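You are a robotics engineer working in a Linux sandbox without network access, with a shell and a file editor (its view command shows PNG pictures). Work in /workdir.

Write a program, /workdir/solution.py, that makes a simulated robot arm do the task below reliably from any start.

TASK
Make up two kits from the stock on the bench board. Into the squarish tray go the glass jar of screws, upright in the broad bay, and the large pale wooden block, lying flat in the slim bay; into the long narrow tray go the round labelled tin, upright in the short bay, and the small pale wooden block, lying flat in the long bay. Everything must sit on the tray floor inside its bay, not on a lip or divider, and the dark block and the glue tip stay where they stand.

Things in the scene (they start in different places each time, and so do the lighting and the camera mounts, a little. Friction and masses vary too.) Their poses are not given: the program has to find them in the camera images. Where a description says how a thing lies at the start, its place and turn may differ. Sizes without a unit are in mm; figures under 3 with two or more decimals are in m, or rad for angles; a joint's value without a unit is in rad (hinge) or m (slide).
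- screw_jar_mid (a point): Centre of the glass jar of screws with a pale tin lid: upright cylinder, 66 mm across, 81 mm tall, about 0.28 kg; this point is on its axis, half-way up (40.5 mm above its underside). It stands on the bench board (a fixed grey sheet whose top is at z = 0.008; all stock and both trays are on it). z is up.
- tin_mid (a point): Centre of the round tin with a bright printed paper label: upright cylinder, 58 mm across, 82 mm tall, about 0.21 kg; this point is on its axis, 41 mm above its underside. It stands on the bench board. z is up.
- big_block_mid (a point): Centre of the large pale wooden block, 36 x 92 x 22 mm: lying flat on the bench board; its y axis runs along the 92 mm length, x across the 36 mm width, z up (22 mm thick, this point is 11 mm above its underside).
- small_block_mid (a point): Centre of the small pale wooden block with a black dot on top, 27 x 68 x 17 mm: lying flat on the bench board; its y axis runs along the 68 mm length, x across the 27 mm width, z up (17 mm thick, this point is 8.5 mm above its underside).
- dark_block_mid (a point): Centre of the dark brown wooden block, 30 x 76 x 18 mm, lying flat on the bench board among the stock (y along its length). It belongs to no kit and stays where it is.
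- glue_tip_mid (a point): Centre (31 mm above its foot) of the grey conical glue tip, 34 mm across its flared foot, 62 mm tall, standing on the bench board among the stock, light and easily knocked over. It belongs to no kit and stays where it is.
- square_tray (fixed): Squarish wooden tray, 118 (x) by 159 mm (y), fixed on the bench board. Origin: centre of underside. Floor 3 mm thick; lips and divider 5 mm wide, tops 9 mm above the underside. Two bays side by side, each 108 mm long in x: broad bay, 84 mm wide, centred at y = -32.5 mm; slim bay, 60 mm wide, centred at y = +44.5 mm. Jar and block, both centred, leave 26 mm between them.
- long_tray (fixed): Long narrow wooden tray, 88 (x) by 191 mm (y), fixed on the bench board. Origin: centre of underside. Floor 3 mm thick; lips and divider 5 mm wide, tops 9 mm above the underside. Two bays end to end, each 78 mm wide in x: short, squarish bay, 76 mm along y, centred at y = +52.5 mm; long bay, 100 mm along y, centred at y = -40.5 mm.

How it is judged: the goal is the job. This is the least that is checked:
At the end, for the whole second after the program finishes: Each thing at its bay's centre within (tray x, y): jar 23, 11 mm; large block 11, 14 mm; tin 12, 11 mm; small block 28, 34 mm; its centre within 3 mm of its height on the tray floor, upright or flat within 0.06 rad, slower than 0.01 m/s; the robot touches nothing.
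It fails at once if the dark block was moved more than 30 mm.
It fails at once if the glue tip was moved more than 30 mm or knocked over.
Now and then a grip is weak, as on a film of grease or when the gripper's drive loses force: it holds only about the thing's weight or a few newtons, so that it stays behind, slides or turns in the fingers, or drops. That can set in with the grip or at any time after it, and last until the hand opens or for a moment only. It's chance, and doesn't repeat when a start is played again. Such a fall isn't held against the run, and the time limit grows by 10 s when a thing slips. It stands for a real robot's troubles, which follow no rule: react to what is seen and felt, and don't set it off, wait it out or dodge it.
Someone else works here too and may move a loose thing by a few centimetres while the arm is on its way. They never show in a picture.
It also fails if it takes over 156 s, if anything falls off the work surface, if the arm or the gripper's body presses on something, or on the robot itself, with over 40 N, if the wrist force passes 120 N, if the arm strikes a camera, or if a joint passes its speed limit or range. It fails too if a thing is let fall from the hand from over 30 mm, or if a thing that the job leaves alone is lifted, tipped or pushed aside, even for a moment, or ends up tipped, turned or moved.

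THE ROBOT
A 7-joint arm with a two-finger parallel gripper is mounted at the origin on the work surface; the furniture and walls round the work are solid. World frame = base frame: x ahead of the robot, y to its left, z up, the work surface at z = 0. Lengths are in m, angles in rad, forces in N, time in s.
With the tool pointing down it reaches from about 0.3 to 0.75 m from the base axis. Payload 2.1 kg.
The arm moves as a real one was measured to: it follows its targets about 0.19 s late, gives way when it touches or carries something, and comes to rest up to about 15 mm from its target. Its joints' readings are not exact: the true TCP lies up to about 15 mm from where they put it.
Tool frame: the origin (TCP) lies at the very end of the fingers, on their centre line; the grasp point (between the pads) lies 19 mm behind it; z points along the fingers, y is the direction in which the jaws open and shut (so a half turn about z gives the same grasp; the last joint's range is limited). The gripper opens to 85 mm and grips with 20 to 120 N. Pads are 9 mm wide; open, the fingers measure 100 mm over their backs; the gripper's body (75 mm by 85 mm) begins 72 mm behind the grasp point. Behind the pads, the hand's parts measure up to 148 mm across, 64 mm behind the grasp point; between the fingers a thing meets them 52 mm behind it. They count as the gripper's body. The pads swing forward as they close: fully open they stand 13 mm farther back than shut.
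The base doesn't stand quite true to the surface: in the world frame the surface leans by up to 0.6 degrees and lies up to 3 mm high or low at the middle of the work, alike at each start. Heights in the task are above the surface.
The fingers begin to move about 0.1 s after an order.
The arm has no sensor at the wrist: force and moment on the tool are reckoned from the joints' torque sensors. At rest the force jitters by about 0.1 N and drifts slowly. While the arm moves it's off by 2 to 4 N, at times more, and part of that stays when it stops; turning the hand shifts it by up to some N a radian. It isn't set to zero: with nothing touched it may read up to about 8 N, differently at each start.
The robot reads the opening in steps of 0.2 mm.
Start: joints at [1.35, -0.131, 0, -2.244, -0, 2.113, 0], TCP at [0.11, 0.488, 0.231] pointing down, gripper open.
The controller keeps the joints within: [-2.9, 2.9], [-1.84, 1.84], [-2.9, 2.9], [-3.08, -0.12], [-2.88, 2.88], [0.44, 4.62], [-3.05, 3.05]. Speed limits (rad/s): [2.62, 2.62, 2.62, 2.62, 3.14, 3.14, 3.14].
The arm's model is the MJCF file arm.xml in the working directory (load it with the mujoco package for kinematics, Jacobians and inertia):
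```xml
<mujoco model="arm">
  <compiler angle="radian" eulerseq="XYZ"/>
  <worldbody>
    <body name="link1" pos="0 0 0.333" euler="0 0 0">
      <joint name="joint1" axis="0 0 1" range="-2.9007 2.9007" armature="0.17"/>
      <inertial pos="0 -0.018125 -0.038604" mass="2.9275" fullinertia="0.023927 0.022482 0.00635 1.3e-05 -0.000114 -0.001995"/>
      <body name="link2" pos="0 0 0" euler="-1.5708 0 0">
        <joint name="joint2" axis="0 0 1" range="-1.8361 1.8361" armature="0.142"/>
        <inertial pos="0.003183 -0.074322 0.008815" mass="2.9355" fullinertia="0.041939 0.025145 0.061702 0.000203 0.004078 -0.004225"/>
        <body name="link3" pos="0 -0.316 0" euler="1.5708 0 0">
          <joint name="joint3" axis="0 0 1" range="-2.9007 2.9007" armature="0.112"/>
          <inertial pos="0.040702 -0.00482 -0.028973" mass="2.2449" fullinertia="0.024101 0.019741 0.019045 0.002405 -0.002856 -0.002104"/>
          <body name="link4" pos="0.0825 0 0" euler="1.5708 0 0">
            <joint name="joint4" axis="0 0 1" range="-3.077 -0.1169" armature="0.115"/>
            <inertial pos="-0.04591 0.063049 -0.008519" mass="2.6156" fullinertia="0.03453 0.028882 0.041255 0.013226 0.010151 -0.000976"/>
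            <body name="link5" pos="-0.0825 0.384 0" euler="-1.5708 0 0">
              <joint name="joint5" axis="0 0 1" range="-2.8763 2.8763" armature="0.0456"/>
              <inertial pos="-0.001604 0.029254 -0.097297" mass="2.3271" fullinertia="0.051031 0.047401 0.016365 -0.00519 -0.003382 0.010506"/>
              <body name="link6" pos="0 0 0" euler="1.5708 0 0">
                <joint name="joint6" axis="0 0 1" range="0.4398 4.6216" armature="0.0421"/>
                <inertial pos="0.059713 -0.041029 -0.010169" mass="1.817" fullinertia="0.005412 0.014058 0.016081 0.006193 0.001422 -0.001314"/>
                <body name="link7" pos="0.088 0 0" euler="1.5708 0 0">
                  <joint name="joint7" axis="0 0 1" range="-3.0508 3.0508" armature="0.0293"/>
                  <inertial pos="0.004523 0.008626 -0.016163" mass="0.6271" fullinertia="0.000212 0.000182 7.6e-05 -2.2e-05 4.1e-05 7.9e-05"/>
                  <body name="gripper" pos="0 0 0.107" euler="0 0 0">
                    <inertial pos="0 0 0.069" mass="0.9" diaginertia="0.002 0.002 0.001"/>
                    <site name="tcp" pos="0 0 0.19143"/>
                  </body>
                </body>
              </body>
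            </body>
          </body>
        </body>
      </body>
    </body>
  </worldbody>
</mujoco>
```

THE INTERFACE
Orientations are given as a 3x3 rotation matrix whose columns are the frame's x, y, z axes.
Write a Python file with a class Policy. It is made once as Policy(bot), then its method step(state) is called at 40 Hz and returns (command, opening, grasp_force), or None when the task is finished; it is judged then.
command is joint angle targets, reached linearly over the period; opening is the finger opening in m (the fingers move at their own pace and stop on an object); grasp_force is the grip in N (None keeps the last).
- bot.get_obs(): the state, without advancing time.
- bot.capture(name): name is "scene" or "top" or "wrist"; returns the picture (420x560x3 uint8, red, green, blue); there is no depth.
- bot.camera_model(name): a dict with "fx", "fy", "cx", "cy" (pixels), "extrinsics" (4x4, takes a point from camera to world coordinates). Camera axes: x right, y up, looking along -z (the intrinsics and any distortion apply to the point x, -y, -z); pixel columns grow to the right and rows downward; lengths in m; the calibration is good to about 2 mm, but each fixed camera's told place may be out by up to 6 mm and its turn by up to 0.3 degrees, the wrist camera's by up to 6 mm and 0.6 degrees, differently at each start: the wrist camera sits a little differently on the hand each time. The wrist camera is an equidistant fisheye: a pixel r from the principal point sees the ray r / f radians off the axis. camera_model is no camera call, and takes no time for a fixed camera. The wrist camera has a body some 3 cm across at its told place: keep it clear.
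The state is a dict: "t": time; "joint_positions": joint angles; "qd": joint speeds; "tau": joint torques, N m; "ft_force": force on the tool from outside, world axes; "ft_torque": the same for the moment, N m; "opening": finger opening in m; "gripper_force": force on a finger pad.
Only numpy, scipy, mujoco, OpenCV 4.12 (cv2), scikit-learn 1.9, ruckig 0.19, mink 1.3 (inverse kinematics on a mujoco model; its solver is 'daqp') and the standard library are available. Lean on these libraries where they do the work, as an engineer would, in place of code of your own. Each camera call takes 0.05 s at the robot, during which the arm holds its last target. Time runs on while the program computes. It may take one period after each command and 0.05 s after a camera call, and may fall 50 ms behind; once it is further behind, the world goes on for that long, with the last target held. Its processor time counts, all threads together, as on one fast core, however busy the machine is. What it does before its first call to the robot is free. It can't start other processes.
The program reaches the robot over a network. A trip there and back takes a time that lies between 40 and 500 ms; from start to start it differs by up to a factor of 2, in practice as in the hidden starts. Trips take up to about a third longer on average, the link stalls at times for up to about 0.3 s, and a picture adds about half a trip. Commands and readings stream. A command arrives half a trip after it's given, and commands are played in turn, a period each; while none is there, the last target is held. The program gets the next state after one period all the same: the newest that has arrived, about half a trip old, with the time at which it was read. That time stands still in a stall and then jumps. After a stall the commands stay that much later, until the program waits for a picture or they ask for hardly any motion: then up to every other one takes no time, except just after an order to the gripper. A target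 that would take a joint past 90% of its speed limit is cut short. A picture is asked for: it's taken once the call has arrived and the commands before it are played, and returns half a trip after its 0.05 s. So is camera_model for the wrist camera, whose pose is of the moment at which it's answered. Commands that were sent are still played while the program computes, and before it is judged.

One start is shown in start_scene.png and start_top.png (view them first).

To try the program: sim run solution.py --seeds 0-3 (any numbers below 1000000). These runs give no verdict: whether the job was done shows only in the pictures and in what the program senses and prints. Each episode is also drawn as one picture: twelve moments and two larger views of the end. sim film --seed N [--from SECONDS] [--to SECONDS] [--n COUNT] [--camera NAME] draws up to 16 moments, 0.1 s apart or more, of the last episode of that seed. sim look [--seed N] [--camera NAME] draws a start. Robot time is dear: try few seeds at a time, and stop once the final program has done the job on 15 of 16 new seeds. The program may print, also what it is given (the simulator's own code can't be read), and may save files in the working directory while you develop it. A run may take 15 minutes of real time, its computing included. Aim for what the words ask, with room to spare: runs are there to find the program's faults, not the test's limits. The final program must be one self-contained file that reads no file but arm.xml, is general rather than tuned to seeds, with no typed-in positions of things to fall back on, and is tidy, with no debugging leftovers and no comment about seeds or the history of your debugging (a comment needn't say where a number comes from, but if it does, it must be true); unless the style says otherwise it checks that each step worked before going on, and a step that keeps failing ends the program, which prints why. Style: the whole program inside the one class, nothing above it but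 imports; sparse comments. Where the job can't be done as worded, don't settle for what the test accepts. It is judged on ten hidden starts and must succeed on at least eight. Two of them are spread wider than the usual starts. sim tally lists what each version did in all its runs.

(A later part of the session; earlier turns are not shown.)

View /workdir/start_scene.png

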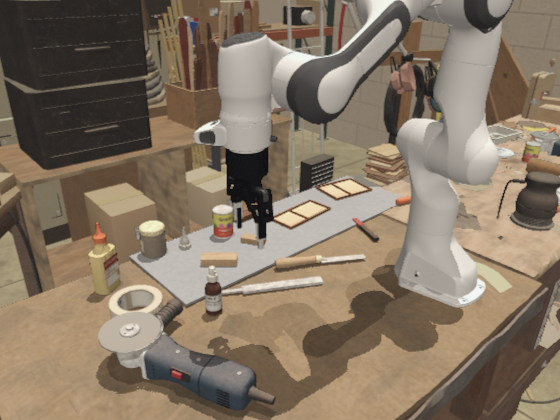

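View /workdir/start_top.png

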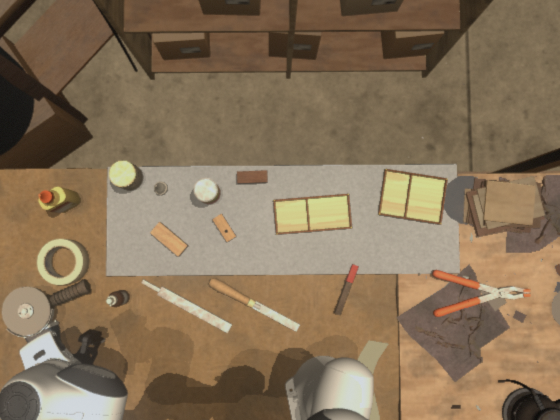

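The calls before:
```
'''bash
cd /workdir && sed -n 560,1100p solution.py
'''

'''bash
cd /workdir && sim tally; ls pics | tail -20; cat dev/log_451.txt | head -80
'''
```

```text

    def note(self, name, T):
        self.map[name] = self.pose([*(T[:2, 3] - self.shift[:2]), self.BOARD_Z], self.yaw(T))

    def in_hand(self, view, name, held):
        """Where the thing now sits in the hand, or None if it isn't seen there."""
        T = view.hand @ held
        fits = [(*self.fit(cued, name, T, [0.001, 0.001, 0.0005, 0, 0, 0.01], (2, 2)), cued)
                for cued in self.cues(view, name, T)]
        best, share, view = max(fits, key=lambda fit: fit[1])
        if share > 0.7:
            return np.linalg.inv(view.hand) @ best
        if name in self.ROUND:
            slips = [(slide, pitch) for slide in (0, 0.007, 0.014, 0.021) for pitch in (0, -0.15, 0.15)]
            sigma = [0.002, 0.002, 0.004, 0.02, 0.02, 0]
        else:
            slips = [(slide, pitch) for slide in (0, 0.006) for pitch in (0, -0.25, 0.25, -0.55, 0.55)]
            sigma = [0.003, 0.003, 0.002, 0.03, 0.03, 0.03]
        starts = [view.hand @ self.tilted(self.pose([0, 0, slide]) @ held, [0, pitch, 0], np.array([0, 0, -0.01]))
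                  for slide, pitch in slips]
        for start in starts:
            other, other_share = self.fit(view, name, start, sigma, (8, 4, 2))
            if other_share > share + 0.1:
                best, share = other, other_share
        return np.linalg.inv(view.hand) @ best if share > 0.5 else None

    # ---- motion

    def forward(self, q):
        self.data.qpos[:] = q
        mujoco.mj_kinematics(self.model, self.data)
        mujoco.mj_comPos(self.model, self.data)
        T = self.pose(self.data.site("tcp").xpos)
        T[:3, :3] = self.data.site("tcp").xmat.reshape(3, 3)
        return T

    def inverse(self, way, q):
        """Joints 3 and 5 stay where they rest, so the others don't fight their friction."""
        goal, q, J = self.tool(way), q.copy(), np.zeros((6, 7))
        for _ in range(3):
            T = self.forward(q)
            mujoco.mj_jacSite(self.model, self.data, J[:3], J[3:], self.model.site("tcp").id)
            turn = Rotation.from_matrix(goal[:3, :3] @ T[:3, :3].T).as_rotvec()
            error = np.r_[goal[:3, 3] - T[:3, 3], 0.05 * turn]
            J[3:] *= 0.05
            q[self.DRIVEN] += np.linalg.lstsq(J[:, self.DRIVEN], error, rcond=None)[0]
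        return q.clip(*(self.model.jnt_range + [0.03, -0.03]).T)

    def impedance(self, q):
        """The servo's stiffness and damping in joint space, and the payload's torque."""
        self.forward(q)
        J = np.zeros((6, 7))
        mujoco.mj_jacBody(self.model, self.data, J[:3], J[3:], self.model.body("gripper").id)
        return (np.diag(self.JOINT_K) + J.T * self.TOOL_K @ J,
                np.diag(self.JOINT_D) + J.T * self.TOOL_D @ J, 9.81 * self.payload * J[2])

    def take_stock(self, learn=True):
        """Restarts the reference from where the arm rests; the servo's error there shows the friction."""
        self.state = self.bot.get_obs()
        self.q = np.array(self.state["joint_positions"])
        K, _, load = self.impedance(self.q)
        self.torque = K @ (self.command - self.q) - load
        for j in self.DRIVEN:
            if learn and abs(self.heading[j]) > 0.9 and abs(self.state["qd"][j]) < 0.02:
                side = int(self.heading[j] > 0)
                usual, change = self.FRICTION[side][j], self.torque[j] - self.friction[side, j]
                change *= 0.8 if change * self.heading[j] > 0 else 0.3  # coasting past the goal says less
                self.friction[side, j] = np.clip(self.friction[side, j] + change, usual - 1.2, usual + 1.2)
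        self.heading[:] = 0
        self.hand = self.forward(self.q)
        self.way = np.r_[self.hand[:3, 3], self.yaw(self.hand)]
        self.way[3] = self.q[0] - self.q[6] + self.wrap(self.way[3] - self.q[0] + self.q[6], 2 * np.pi)

    def sync(self, learn=True):
        self.bot.camera_model("wrist")  # answered once all commands sent have been played
        self.take_stock(learn)

    def wait(self, seconds):
        for _ in range(round(seconds / self.DT)):
            yield

    def move(self, *ways, speed=0.3, stop=None, rest=0.35):
        """Glides through (x, y, z, yaw) points. Returns False if `stop` cut it short."""
        ways, scale = np.array([self.way, *ways]), [1, 1, 1, 0.2]
        along = np.r_[0, np.cumsum(np.linalg.norm(np.diff(ways, axis=0) * scale, axis=1) + 1e-6)]
        marks = np.linspace(0, along[-1], 201)
        path = np.column_stack([np.interp(marks, along, column) for column in ways.T])
        path = np.pad(path, ((200, 200), (0, 0)), "reflect", reflect_type="odd")
        path = gaussian_filter1d(path, min(0.012 / marks[1], 25), axis=0)[200:-200]
        task, timing = InputParameter(1), Trajectory(1)
        task.current_position, task.target_position = [0.0], [along[-1]]
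        task.max_velocity, task.max_acceleration, task.max_jerk = [speed], [0.6], [4.0]
        Ruckig(1).calculate(task, timing)
        solved = self.inverse(path[0], self.q)
        residue = self.q - solved
        count = max(int(timing.duration / self.DT) + 1, 6)
        for i in range(1, count + 1):
            if stop and stop():
                self.steer()
                return False
            s = timing.at_time(timing.duration * i / count)[0][0]
            self.way = np.array([np.interp(s, marks, column) for column in path.T])
            solved = self.inverse(self.way, solved)
            q = solved + residue * (1 - s / along[-1])
            change, self.q = q - self.q, q
            share = np.minimum(np.abs(change) / 0.0006, 0.5)
            self.torque += (np.where(change > 0, *self.friction[::-1]) - self.torque) * share
            self.heading += (np.sign(change) - self.heading) * share
            self.torque[[2, 4]] += 0.1 * (-15 * q[[2, 4]] - self.torque[[2, 4]])
            self.steer(change / self.DT)
            yield
        self.steer()
        for _ in self.wait(rest):
            if stop and stop():
                return False
            yield
        return True

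    def steer(self, velocity=np.zeros(7)):
        K, D, load = self.impedance(self.q)
        self.command = self.q + np.linalg.solve(K, self.torque + load + 0.8 * D @ velocity)

    def pressing(self, limit):
        start = self.state["ft_force"][2]
        return lambda: self.state["ft_force"][2] - start > limit

    def at_height(self, z, way=None):
        way = self.way if way is None else way
        return np.array([way[0], way[1], z, way[3]])

    def hover_z(self):
        return self.BOARD_Z + self.shift[2] + self.HOVER

    def rise(self):
        if self.way[2] < self.hover_z() - 0.012:
            yield from self.move(self.at_height(self.hover_z()), rest=0)

    def travel(self, way):
        yield from self.rise()
        top = max(self.way[2], way[2])
        yield from self.move(self.at_height(top), self.at_height(top, way), way, speed=0.38)

    # ---- planning

    def turns(self, yaw, p, period):
        """The hand's turns, `period` apart, that the last joint can reach at p."""
        bearing = np.arctan2(p[1], p[0])
        options = bearing + self.wrap(yaw - bearing, period) + period * np.arange(-12, 13)
        return options[np.abs(options - bearing) < 2.6]

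    def grips(self, name):
        """Ways to hold a thing: offset along it, the hand's turn to it, width held, opening on the way in."""
        w, l, _ = self.SIZE[name]
        if name in self.ROUND:
            holds = [(0, 0, w)]
        else:
            holds = [(y, np.pi / 2, w) for y in (0, -0.01, 0.01, -0.02, 0.02)] + [(0, 0, l)] * (l < 0.075)
        return [SimpleNamespace(offset=y, turn=turn, width=width, opening=min(width + play, self.OPEN),
                                cost=0.25 * abs(y) + 0.008 * (width > w) + 0.6 * (0.022 - play))
                for y, turn, width in holds for play in (0.022, 0.013)]

    def grip_way(self, name, T, grip, near):
        p = self.apply(T, np.array([0, grip.offset, self.GRIP_Z[name]]))
        p[2] -= self.setback(grip.width)
        return np.r_[p, near if name in self.ROUND else near + self.wrap(self.yaw(T) + grip.turn - near)]

    def room(self, name, way, opening):
        """The hand's gap to the nearest thing, its name, and the hand's reach towards the board's ends."""
        points = self.apply(self.tool(way), self.hand_slices(opening).reshape(-1, 3))
        gap, other = min((self.gap(n, points).min(), n) for n in self.map if n != name and n not in self.TRAYS)
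        axis = self.board_half.argmax()
        along = (points - self.shift - self.board[:3, 3]) @ self.board[:3, axis]
        return gap, other, max(np.abs(along).max() - self.board_half[axis] + 0.03, 0)

    def bay(self, name, tray=None):
        kit, y, size = self.BAYS[name]
        tray = self.where(kit) if tray is None else tray
        return tray @ self.pose([0, y, self.FLOOR], np.pi / 2 if size[0] > size[1] else 0)

    def plan_grip(self, name, T, park=None):
        """The grip with room round the hand at both ends, and a view of the tray."""
        goal = self.bay(name) if park is None else park
        tray_side = (self.where(self.BAYS[name][0]) - goal)[:2, 3].clip(-0.05, 0.05)
        period = np.pi / 8 if name in self.ROUND else np.pi
        plans = []
        for grip in self.grips(name):
            picks, puts = ([(a, *self.room(name, self.grip_way(name, pose, grip, a), opening))
                            for a in self.turns(self.yaw(pose) + grip.turn, pose[:3, 3], period)]
                           for pose, opening in ((T, grip.opening), (goal, self.let_go(grip.width))))
            for (a, gap, other, out), (b, put_gap, put_other, put_out) in product(picks, puts):
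                gap, other = min((gap, other), (put_gap, put_other))
                cost = (grip.cost - min(gap, 0.022) - 2 * min(gap, 0.006) + 0.2 * (out + put_out)
                        + 0.002 * (abs(a - self.way[3]) + abs(b - a)) + 0.001 * abs(b)
                        + 0.06 * (tray_side @ [np.cos(b), np.sin(b)])
                        + 0.1 * abs(T[:2, 2] @ [np.cos(a), np.sin(a)]))
                plans.append(SimpleNamespace(cost=cost, grip=grip, yaw=a, put_yaw=b, gap=gap, nearest=other,
                                             goal=goal))
        return min(plans, key=lambda plan: plan.cost)

    def let_go(self, width):
        return min(width + (0.018 if width > 0.05 else 0.008), self.OPEN)

    def effort(self, name):
        """Things with room to be gripped and a low way out go first."""
        T = self.where(name)
        plan = self.plan_grip(name, T)
        start = self.grip_way(name, T, plan.grip, plan.yaw)
        end = self.grip_way(name, plan.goal, plan.grip, plan.put_yaw)
        ways = self.route(name, start, end, np.linalg.inv(self.tool(start)) @ T, plan.grip.width)
        return plan.gap < 0.008, round(ways[0, 2] - start[2], 3)

    def board_grid(self):
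        nx, ny = (self.board_half / 0.0125).astype(int)
        cells = np.mgrid[-nx:nx + 1, -ny:ny + 1, :1].reshape(3, -1).T * 0.0125
        return self.apply(self.board, cells) + self.shift

    def route(self, name, start, end, held, width):
        """A low way across the board that passes round the other things, so that a drop does little harm."""
        nodes = self.board_grid()
        radius = self.SIZE[name][1] / 2
        toll = 1 + 10 * np.clip(1 + (self.overhang(nodes) + radius) / 0.02, 0, 2)
        for other in self.map.keys() - {name}:
            weight, margin = (1.5, 0.005) if "tray" in other else (40 if other == "glue tip" else 15, 0.035)
            toll += weight * np.clip((margin + radius - self.gap(other, nodes, flat=True)) / 0.035, 0, 2) ** 2
        tree = cKDTree(nodes[:, :2])
        graph = tree.sparse_distance_matrix(tree, 0.029, output_type="coo_matrix")
        graph.data *= toll[graph.row] + toll[graph.col]
        first, last = tree.query([start[:2], end[:2]])[1]
        before, chain = dijkstra(graph, indices=first, return_predecessors=True)[1], [last]
        while chain[-1] != first:
            chain.append(before[chain[-1]])
        xy = np.vstack([start[:2], nodes[chain[-2:0:-1], :2], end[:2]])
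        along = np.r_[0, np.cumsum(np.linalg.norm(np.diff(xy, axis=0), axis=1) + 1e-6)]
        u = np.linspace(0, 1, 60)
        xy = np.column_stack([np.interp(u * along[-1], along, column) for column in xy.T])
        xy = np.pad(xy, ((59, 59), (0, 0)), "reflect", reflect_type="odd")
        xy = gaussian_filter1d(xy, min(0.02 * 60 / along[-1], 12), axis=0)[59:-59]
        ways = np.c_[xy, np.full(60, start[2]), start[3] + (end[3] - start[3]) * u]
        thing = self.rings(name)
        body = np.vstack([self.apply(held, np.vstack([thing, thing / 2])),
                          self.hand_slices(width)[:, ::2].reshape(-1, 3)])
        swept = np.vstack([self.apply(self.tool(way), body) for way in ways])
        ends = np.linalg.norm(xy - xy[0], axis=1).clip(None, np.linalg.norm(xy - xy[-1], axis=1))
        needed = np.repeat(np.interp(ends, [0, 0.04], [0.006, 0.014]), len(body))
        others = [n for n in self.map if n != name and "tray" not in n]
        for lift in (0.038, 0.055, 0.08, 0.102):
            if all((self.gap(n, swept + [0, 0, lift]) > needed).all() for n in others):
                break
        return ways + [0, 0, lift, 0]

    def free_spot(self, name):
        nodes = self.board_grid()
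        room = np.min([self.gap(n, nodes, flat=True) for n in self.map], 0)
        room = np.minimum(np.minimum(room, 0.11), 0.05 - self.overhang(nodes))
        room[self.overhang(nodes) > -0.08] = 0
        distance = np.linalg.norm(nodes - self.where(name)[:3, 3], axis=1)
        return self.pose(nodes[np.argmax(room - 0.05 * distance)])

    def overstep(self, name, T, tray=None):
        """How far the thing reaches past its bay's walls; negative when inside."""
        bay = self.bay(name, tray)
        points = self.apply(np.linalg.inv(bay) @ T, self.rings(name))
        return (np.abs(points[:, :2]) - np.sort(self.BAYS[name][2]) / 2).max()

    # ---- the job

    def refind(self, name):
        """Swings the arm out of the top camera's way and looks for the thing again."""
        yield from self.rise()
        yield from self.move(self.at_height(self.home[2]), self.home, speed=0.38)
        view = self.top_view()
        self.take_stock()
        self.shift = np.zeros(3)
        self.balance(view)
        for kit in self.TRAYS:
            view.trays[kit] = self.map[kit]
            self.mark_lips(view, kit, self.map[kit])
        T = self.locate(view, name, self.map[name], 0.02, 0.2)
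        if T is None:
            self.find_on_board(view, name)
        else:
            self.note(name, T)
        return T

    def hover(self, way):
        yield from self.rise()
        self.opening = self.OPEN
        for lift in (0, 0.03, 0.07, 0.12):
            yield from self.travel(self.at_height(self.hover_z() + lift, way) + [0, lift / 2, 0, 0])
            view = self.look()
            if self.calibrated:
                return view
        raise self.Failure("the wrist camera can't make out the finger pads")

    def check_neighbours(self, T, seen):
        """Looks for the tall things close by that the hand hid, in case they have been moved."""
        for other in ("jar", "tin"):
            p = self.where(other)[:3, 3]
            if other not in seen and other not in self.done and np.linalg.norm(p[:2] - T[:2, 3]) < 0.145:
                self.survey((yield from self.hover(np.r_[p, self.way[3]])), other)

    def close_in(self, name, T, plan):
        """Brings the open fingers round the thing, looking at each stop. Returns its pose, or None."""
        self.opening = plan.grip.opening
        way = self.grip_way(name, T, plan.grip, plan.yaw)
        for _ in range(5):
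            above = T[2, 3] + self.SIZE[name][2] + 0.008
            error = np.linalg.norm(way[:2] - self.way[:2])
            if error < 0.0035 and abs(way[3] - self.way[3]) < 0.06 and self.way[2] < above + 0.012:
                break
            steps = self.at_height(max(above, self.way[2]), way), self.at_height(above, way)
            if not (yield from self.move(*steps, speed=0.2, stop=self.pressing(15))):
                return None
            T = self.locate(self.look(), name, T, 0.015, 0.1)
            if T is None:
                return None
            self.note(name, T)
            way = self.grip_way(name, T, plan.grip, way[3])
        else:
            return None
        steps = [self.at_height(self.way[2], way), way]
        for _ in range(4):
            if not (yield from self.move(*steps, speed=0.07, stop=self.pressing(10))):
                return None
            T = self.locate(self.look(), name, T, 0.012, 0.1, keep_height=True)
            if T is None:
                return None
            self.note(name, T)
            steps = [self.grip_way(name, T, plan.grip, way[3])]
            error = np.abs((steps[0][:3] - self.way[:3]) @ self.hand[:3, :3]).max()
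            if error < 0.003 or error > 0.012:
                break
        return T if error < 0.005 else None

    def firm(self):
        return self.state["gripper_force"] > 0.5 * self.GRIP_FORCE

    def empty(self):
        return self.state["opening"] < 0.011

    def clasp(self, width):
        self.opening = 0.0
        for _ in self.wait(2.5):
            if self.state["gripper_force"] > 1 or self.empty():
                break
            yield
        yield from self.wait(0.15)
        self.sync(learn=False)
        return abs(self.state["opening"] + 0.002 - width) < 0.006

    def release(self, opening):
        self.opening, self.payload = opening, 0.0
        self.steer()
        for _ in self.wait(2.5):
            if self.state["opening"] > opening - 0.002:
                break
            yield

    def set_down(self, way, width):
        """Lowers the thing until the hand feels it land, then lets go."""
        weight, unloaded = 9.81 * self.payload, self.state["ft_force"][2]
        steps = [self.at_height(self.way[2], way), self.at_height(way[2] - 0.006, way)]
        for _ in range(6):
            yield from self.move(*steps, speed=0.05, stop=self.pressing(weight + 10), rest=0.25)
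            aim = self.way[2]
            self.sync(learn=False)
            if self.state["ft_force"][2] - unloaded > 2.5 + 0.5 * weight or self.empty():
                break
            steps = [self.at_height(min(aim, self.way[2]) - 0.005)]
        yield from self.release(self.let_go(width))

    def gripped(self, name, T):
        """The thing's pose in the hand once the pads have centred it and set it square to themselves."""
        held = np.linalg.inv(self.hand) @ T
        pivot = self.apply(held, np.array([0, 0, self.GRIP_Z[name]]))
        held = self.tilted(held, [-held[1, 2], 0, 0], pivot)
        held[1, 3] = 0
        return held

    def slip(self, name, held, now):
        points = self.rings(name)
        return np.linalg.norm(self.apply(now, points) - self.apply(held, points), axis=1).max()

    def put_way(self, name, held, goal, near):
        """The hand's pose that brings the held thing's underside to the goal."""
        way = np.array([0, 0, 0, near])
        if name not in self.ROUND:
            way[3] += self.wrap(self.yaw(goal) - self.yaw(self.tool(way) @ held))
        way[:3] = (goal - self.tool(way) @ held)[:3, 3]
        return way

    def lost(self, name, held):
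        self.say(f"the {name} slipped out")
        fallen = self.forward(self.state["joint_positions"]) @ held
        for state in reversed(self.trail):
            if state["opening"] > self.SIZE[name][0] - 0.008:
                fallen = self.forward(state["joint_positions"]) @ held
                break
        self.note(name, fallen)
        self.payload = 0.0
        return False

    def deliver(self, name, T, plan, to_bay):
        """Grips, carries and puts down. Returns whether the thing got there."""
        width, goal = plan.grip.width, plan.goal
        for last in (False, False, True):
            spanned = yield from self.clasp(width)
            if spanned and self.firm():
                break
            self.say(f"no firm grip on the {name}")
            yield from self.release(plan.grip.opening)
            if last or not spanned:
                return False
        held, start = self.gripped(name, T), self.way
        ways = self.route(name, start, self.put_way(name, held, goal, plan.put_yaw), held, width)
        self.payload = self.MASS[name]
        yield from self.move(ways[0], speed=0.15, stop=self.empty, rest=0.25)
        view = self.look()
        if self.empty():
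            return self.lost(name, held)
        now = self.in_hand(view, name, held)
        if now is None or self.slip(name, held, now) > 0.007 or not self.firm():
            self.say(f"the {name} is slipping; putting it back for a fresh grip")
            yield from self.set_down(start, width)
            return False
        held = now
        yield from self.move(*ways[1:], speed=0.22, stop=self.empty)

        for looks in range(1, 6):
            view = self.look(self.apply(held, self.rings(name)))
            if self.empty():
                return self.lost(name, held)
            now = self.in_hand(view, name, held)
            if now is not None and self.slip(name, held, now) > 0.004:
                self.say(f"the {name} has shifted in the fingers")
                held = now
            points = self.apply(self.hand @ held, self.rings(name))
            tray = view.trays.get(self.BAYS[name][0]) if to_bay else None
            if tray is not None:
                goal = self.bay(name, tray)
            way = self.put_way(name, held, goal, plan.put_yaw)
            height = points[:, 2].min() - goal[2, 3]
            error = np.linalg.norm(way[:2] - self.way[:2]) + 0.03 * abs(way[3] - self.way[3])
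            if error < 0.002 + 0.001 * looks and height < 0.045 and (tray is not None or not to_bay):
                break
            steps = self.at_height(self.way[2], way), self.at_height(self.way[2] - height + 0.02, way)
            yield from self.move(*steps, speed=0.15, stop=self.empty)
        yield from self.set_down(way, width)
        self.note(name, self.hand @ held)
        return True

    def in_bay(self, view, name, T):
        tray = view.trays.get(self.BAYS[name][0])
        if T is None or tray is None:
            return False
        self.note(name, T)
        return T[2, 2] > np.cos(0.05) and self.overstep(name, T, tray) < -0.001

    def take_to(self, name, park=None):
        """Takes a thing to its bay, or out of the way to `park`."""
        self.done.discard(name)
        for _ in range(self.TRIES):
            yield from self.rise()
            if self.state["t"] > self.DEADLINE - 5:
                raise self.Failure(f"no time is left to place the {name}")
            self.recall_shift(self.map[name][:3, 3])
            plan = self.plan_grip(name, self.where(name), park)
            view = yield from self.hover(self.grip_way(name, self.where(name), plan.grip, plan.yaw))
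            seen = self.survey(view, name)
            T = seen.get(name)
            if T is None:
                self.say(f"the {name} isn't seen where it was")
                T = yield from self.refind(name)
                if park is None and T is not None and self.overstep(name, T) < -0.003:
                    break
                continue
            if park is None and self.in_bay(view, name, T):
                break
            yield from self.check_neighbours(T, seen)
            plan = self.plan_grip(name, T, park)
            if plan.gap < 0.003:
                if plan.nearest not in self.BAYS or park is not None:
                    raise self.Failure(f"the {plan.nearest} leaves no room to handle the {name}")
                self.say(f"the {plan.nearest} is in the way of the {name}")
                yield from self.take_to(plan.nearest, self.free_spot(plan.nearest))
                continue
            T = yield from self.close_in(name, T, plan)
            if T is None:
                self.say(f"the fingers didn't get round the {name}")
            elif (yield from self.deliver(name, T, plan, park is None)):
                if park is not None:
                    return
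                yield from self.move(self.at_height(self.way[2] + 0.045), speed=0.15, rest=0.25)
                view = self.look()
                if self.in_bay(view, name, self.locate(view, name, self.where(name), 0.015, 0.2)):
                    break
                self.say(f"the {name} isn't seen to be seated in its bay")
        else:
            raise self.Failure(f"the {name} couldn't be placed in {self.TRIES} tries")
        self.say(f"the {name} is in its bay")
        self.done.add(name)

    def inspect(self):
        """Looks each kit over once more, from the block's side, and reopens what is out of place."""
        kits = [("large block", "jar"), ("small block", "tin")]
        for block, can in sorted(kits, key=lambda kit: np.linalg.norm(self.bay(kit[1])[:2, 3] - self.way[:2])):
            self.recall_shift(self.bay(can)[:3, 3])
            a, b = self.bay(block)[:3, 3], self.bay(can)[:3, 3]
            yaws = self.turns(np.arctan2(b[1] - a[1], b[0] - a[0]), b, 2 * np.pi)
            view = yield from self.hover(np.r_[(a + 2 * b) / 3, yaws[0] if len(yaws) else self.way[3]])
            for name in (can, block):
                if not self.in_bay(view, name, self.locate(view, name, self.where(name), 0.015, 0.2)):
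                    self.say(f"the {name} needs another look")
                    self.done.discard(name)

    def fill(self):
        """The jar waits for the large block: the hand wouldn't fit beside it."""
        while len(self.done) < len(self.BAYS):
            ready = [n for n in self.BAYS if n not in self.done and (n != "jar" or "large block" in self.done)]
            yield from self.take_to(min(ready, key=self.effort))

    def work(self):
        self.command = np.array(self.state["joint_positions"])
        self.map_board(self.top_view())
        self.brightest = self.bot.capture("wrist").astype(np.float32) + 8
        self.lens = self.bot.camera_model("wrist")
        self.take_stock()
        self.mount = self.told_mount = np.linalg.inv(self.hand) @ self.lens["extrinsics"]
        self.home = self.way
        yield from self.fill()
        if self.state["t"] < self.DEADLINE - 15:
            yield from self.inspect()
            yield from self.fill()
        yield from self.rise()
        self.say("both kits are made up")
```

```text
version 1, probe.py: 1 runs, on seeds 0; peak wrist force 1 N, highest fall 0 mm, largest shift of a thing to be left alone 0 mm
version 2, debug.py: 1 runs, on seeds 0; peak wrist force 12 N, highest fall 0 mm, largest shift of a thing to be left alone 0 mm
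version 3, debug.py: 1 runs, on seeds 0; peak wrist force 8 N, highest fall 0 mm, largest shift of a thing to be left alone 0 mm
version 4, debug.py: 4 runs, on seeds 1-4; peak wrist force 12 N, highest fall 10 mm, largest shift of a thing to be left alone 0 mm
version 5, debug.py: 4 runs, on seeds 2-5; peak wrist force 17 N, highest fall 0 mm, largest shift of a thing to be left alone 0 mm
version 6, debug.py: 4 runs, on seeds 4,6-7,11; peak wrist force 4 N, highest fall 0 mm, largest shift of a thing to be left alone 0 mm
version 7, debug.py: 4 runs, on seeds 4,6-7,11; peak wrist force 14 N, highest fall 0 mm, largest shift of a thing to be left alone 0 mm
version 8, debug.py: 6 runs, on seeds 7,17,20,23,25-26; peak wrist force 17 N, highest fall 0 mm, largest shift of a thing to be left alone 0 mm
version 9, debug.py: 6 runs, on seeds 23,25,100-103; peak wrist force 17 N, highest fall 0 mm, largest shift of a thing to be left alone 0 mm
The program as it stands hasn't run.
film_2_0.png
film_31_100.png
film_31_101.png
film_31_102.png
film_31_103.png
film_31_23.png
film_31_25.png
film_3_0.png
film_7_1.png
film_7_2.png
film_7_3.png
film_7_4.png
look_1.png
look_2.png
look_3.png
look_4.png
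look_5.png
look_6.png
look_7.png
look_8.png
   cal True 1.0 [ -68.     4.9 -171.3] [ -66.2    5.1 -176.6]
   4.4 look#1 at [0.519 0.157 0.118 1.746] err [ 0.8 -3.3 -4.9  6.6] tilt [-4. -1.] Fz 0.6 op 85.0 0
         large block [-2.  -5.8  9. ] z 17.0 [1.0]
         small block [-2.9 -5.6  2.6] z 10.6 [1.0]
         dark block None z None [0.0]
   6.2 look#2 at [0.514 0.156 0.044 1.748] err [-1.9  1.1 -2.9 -2. ] tilt [0. 1.] Fz 1.0 op 58.0 0
         large block [0.  1.9 0.2] z 17.2 [1.0]
   7.4 look#3 at [0.514 0.156 0.027 1.755] err [-2.  -0.8  1.5  0.4] tilt [-0.  1.] Fz 1.3 op 58.0 0
         large block [0.  0.3 0. ] z 17.2 [1.0]
   grip large block 0 0.036 0.058 yaw 1.75 -0.08 gap 14 small block
   8.2 sync [0.5157 0.1564 0.0275 1.7552] err [ 1.5  0.5  0.9 -0. ] F [ 2.3 -0.6  0.5] op 32.7 61
   lift 38
   9.4 look#4 at [0.517 0.157 0.067 1.755] err [1.5 0.4 1.4 0.1] tilt [-2. -0.] Fz -0.5 op 32.7 61
         held [ 0.5  0.  10.3] (array([ 0.7, -0.2, 10.4]), array([0., 0.])) [1.0]
         square tray [ 0.8 -1.7  1.5] z 15.3 [0.88]
   13.1 look#5 at [ 0.419 -0.194  0.066 -0.082] err [-1.5 -0.6  0.3 -0.7] tilt [ 0. -0.] Fz -0.2 op 32.7 61
         held [ 0.7 -0.2 10.4] (array([ 0.7,  0. , 10.4]), array([0., 0.])) [0.64, 1.0]
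   14.7 sync [ 0.4227 -0.1962  0.0291 -0.0683] err [ 2.3 -0.5  6.4 -0. ] F [ 0.2 -0.5  4.1] op 32.7 61
         square tray [-0.3 -0.4 -0.6] z 14.7 [0.86]
   16.3 look#6 at [ 0.425 -0.197  0.077 -0.068] err [ 2.3 -1.1  2.5  0. ] tilt [ 1. -0.] Fz -0.2 op 44.0 0
         large block [-6.1 -1.3  3. ] z 17.7 [0.28, 0.58, 0.55, 0.48, 0.64, 0.62, 0.54]
   overstep large block -3.3
  16.3 s  the large block is in its bay
   19.6 look#7 at [ 0.428  0.149  0.129 -0.063] err [-2.9 -0.4 -0.2 -0.9] tilt [-3. -1.] Fz 0.4 op 85.0 0
         small block [3.  0.7 0.4] z 14.3 [1.0]
         dark block [ 2.7  3.2 -4. ] z 9.9 [1.0]
   21.2 look#8 at [ 0.434  0.151  0.038 -0.057] err [ 0.8  1.3 -1.3 -0.3] tilt [3. 1.] Fz 0.4 op 49.0 0
         small block [-0.6  1.7  0.9] z 15.2 [1.0]
   22.4 look#9 at [ 0.434  0.151  0.021 -0.058] err [ 0.6 -0.7  0.5 -0.2] tilt [ 0. -0.] Fz -0.0 op 49.0 0
         small block [0.1 0.3 0. ] z 15.2 [1.0]
   grip small block 0 0.027 0.049 yaw -0.06 -1.55 gap 45 dark block
   23.1 sync [ 0.4348  0.1513  0.0222 -0.0583] err [ 1.1  0.4  0.7 -0. ] F [ 1.7  0.1 -0.8] op 25.9 18
  23.1 s  no firm grip on the small block
   24.3 sync [ 0.4354  0.1515  0.0226 -0.0583] err [ 0.7  0.2  0.4 -0.1] F [ 1.5 -0.3  0.6] op 23.2 62
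   lift 38
   25.6 look#10 at [ 0.437  0.152  0.061 -0.058] err [ 1.7  0.5  0.4 -0.2] tilt [-6. -2.] Fz -1.7 op 23.2 61
         held [-2.3  0.   7.4] (array([-1. ,  0.2,  7.5]), array([ 0., -0.])) [1.0]
         long tray [-2.4 -4.6  1.5] z 11.4 [0.77]
   28.6 look#11 at [ 0.475 -0.066  0.059 -1.55 ] err [-2.6 -0.7 -1.3 -0.8] tilt [-7.  1.] Fz -2.0 op 23.2 61
         held [-1.   0.2  7.5] (array([-0.8,  0.2,  7.5]), array([ 0., -0.])) [0.89, 0.79]
         long tray [-0.1  0.5 -0.3] z 11.1 [0.74]
   29.8 look#12 at [ 0.476 -0.067  0.041 -1.534] err [ 0.4  1.5 -0.7 -0.2] tilt [-2.  0.] Fz -1.9 op 23.2 61
         held [-1.   0.2  7.5] (array([-0.9,  0.2,  7.5]), array([ 0., -0.])) [0.89, 0.79]
   30.8 sync [ 0.4783 -0.0677  0.0263 -1.5338] err [ 2.7 -0.1 10.7 -0.3] F [ 0.9 -1.2  6.3] op 23.2 62
         long tray [-0.  -1.2  1.7] z 12.8 [0.8]
   32.4 look#13 at [ 0.481 -0.068  0.073 -1.534] err [ 2.6 -0.3  1.2 -0.1] tilt [-5.  1.] Fz -1.2 op 35.0 0
         small block [-0.3 -0.5  3. ] z 15.8 [0.82, 0.68]
   overstep small block -15.2
  32.4 s  the small block is in its bay
   35.9 look#14 at [ 0.397  0.355  0.126 -1.572] err [-2.3 -2.4 -0.7 -1.5] tilt [-4. -4.] Fz 0.3 op 85.0 0
         jar [-24.2   7.8   1.5] z 13.4 [0.9]
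         tin [1.6 1.2 3.9] z 15.8 [0.93]
         dark block [ 2.8 -1.8  2.7] z 14.5 [1.0]
   37.3 look#15 at [ 0.375  0.364  0.102 -1.573] err [-0.2 -0.8  0.1 -2.7] tilt [-1. -2.] Fz 0.6 op 85.0 0
         jar [-0.6  0.9 -0.1] z 13.3 [0.92]
   38.9 look#16 at [ 0.376  0.365  0.061 -1.573] err [ 1.  -1.4 -0.3 -2.6] tilt [ 1. -2.] Fz 0.1 op 85.0 0
         jar [-0.8  0.6  0. ] z 13.3 [0.86]
   grip jar 0 0.066 0.085 yaw -1.57 -1.65 gap 54 tin
   39.7 sync [ 0.3763  0.3653  0.0623 -1.5734] err [ 0.7  0.6  1.  -0. ] F [ 1.2 -1.5  0.2] op 64.1 32
   lift 38
   weak True 40.23 29.9 0.06426
   weak False 40.29 67.0 0.06237
   40.9 look#17 at [ 0.377  0.366  0.099 -1.574] err [ 1.1  0.9 -1.7 -0.6] tilt [-5. -7.] Fz -3.5 op 62.4 67
         held [-1.4  0.  49. ] (array([-1.7,  0.3, 48.8]), array([-0., -0.])) [0.81]
         square tray [-5.9 -2.8 -1.6] z 13.0 [0.93]
   45.3 look#18 at [ 0.42  -0.27   0.098 -1.65 ] err [ 1.6  2.9 -1.9  1.5] tilt [-3.  0.] Fz -3.1 op 62.4 67
         held [-1.7  0.3 48.8] (array([-1.8,  0.7, 48.7]), array([-0., -0.])) [0.76]
         square tray [0.2 0.4 0.4] z 13.4 [0.76]
   46.5 look#19 at [ 0.413 -0.276  0.085 -1.654] err [ 0.2 -0.2  0.2 -2.1] tilt [ 1. -3.] Fz -1.9 op 62.4 67
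         held [-1.7  0.3 48.8] (array([-1.9,  0.5, 48.7]), array([-0., -0.])) [0.78]
   47.6 sync [ 0.4154 -0.2759  0.0666 -1.6504] err [ 1.8 -0.2  7.3  1.3] F [ 1.1 -1.6  3.3] op 62.4 67
         square tray [-0.4 -0.5  0.1] z 13.5 [0.94]
   49.3 look#20 at [ 0.417 -0.277  0.112 -1.651] err [ 1.7 -0.6 -0.  -0.1] tilt [-1. -0.] Fz -0.3 op 83.9 0
         jar [-0.2  2.6  3. ] z 16.5 [1.0]
   overstep jar -6.9
  49.3 s  the jar is in its bay
   53.0 look#21 at [ 0.508  0.352  0.129 -1.571] err [-0.9 -0.6 -0.1  0.2] tilt [ 1. -8.] Fz -0.4 op 85.0 0
         tin [-1.3 -2.3  3.3] z 17.0 [1.0]
         dark block None z None [0.0]
   54.7 look#22 at [ 0.509  0.349  0.107 -1.18 ] err [ 0.9 -1.5 -0.1 -1.6] tilt [ 5. -6.] Fz -0.4 op 79.9 0
```

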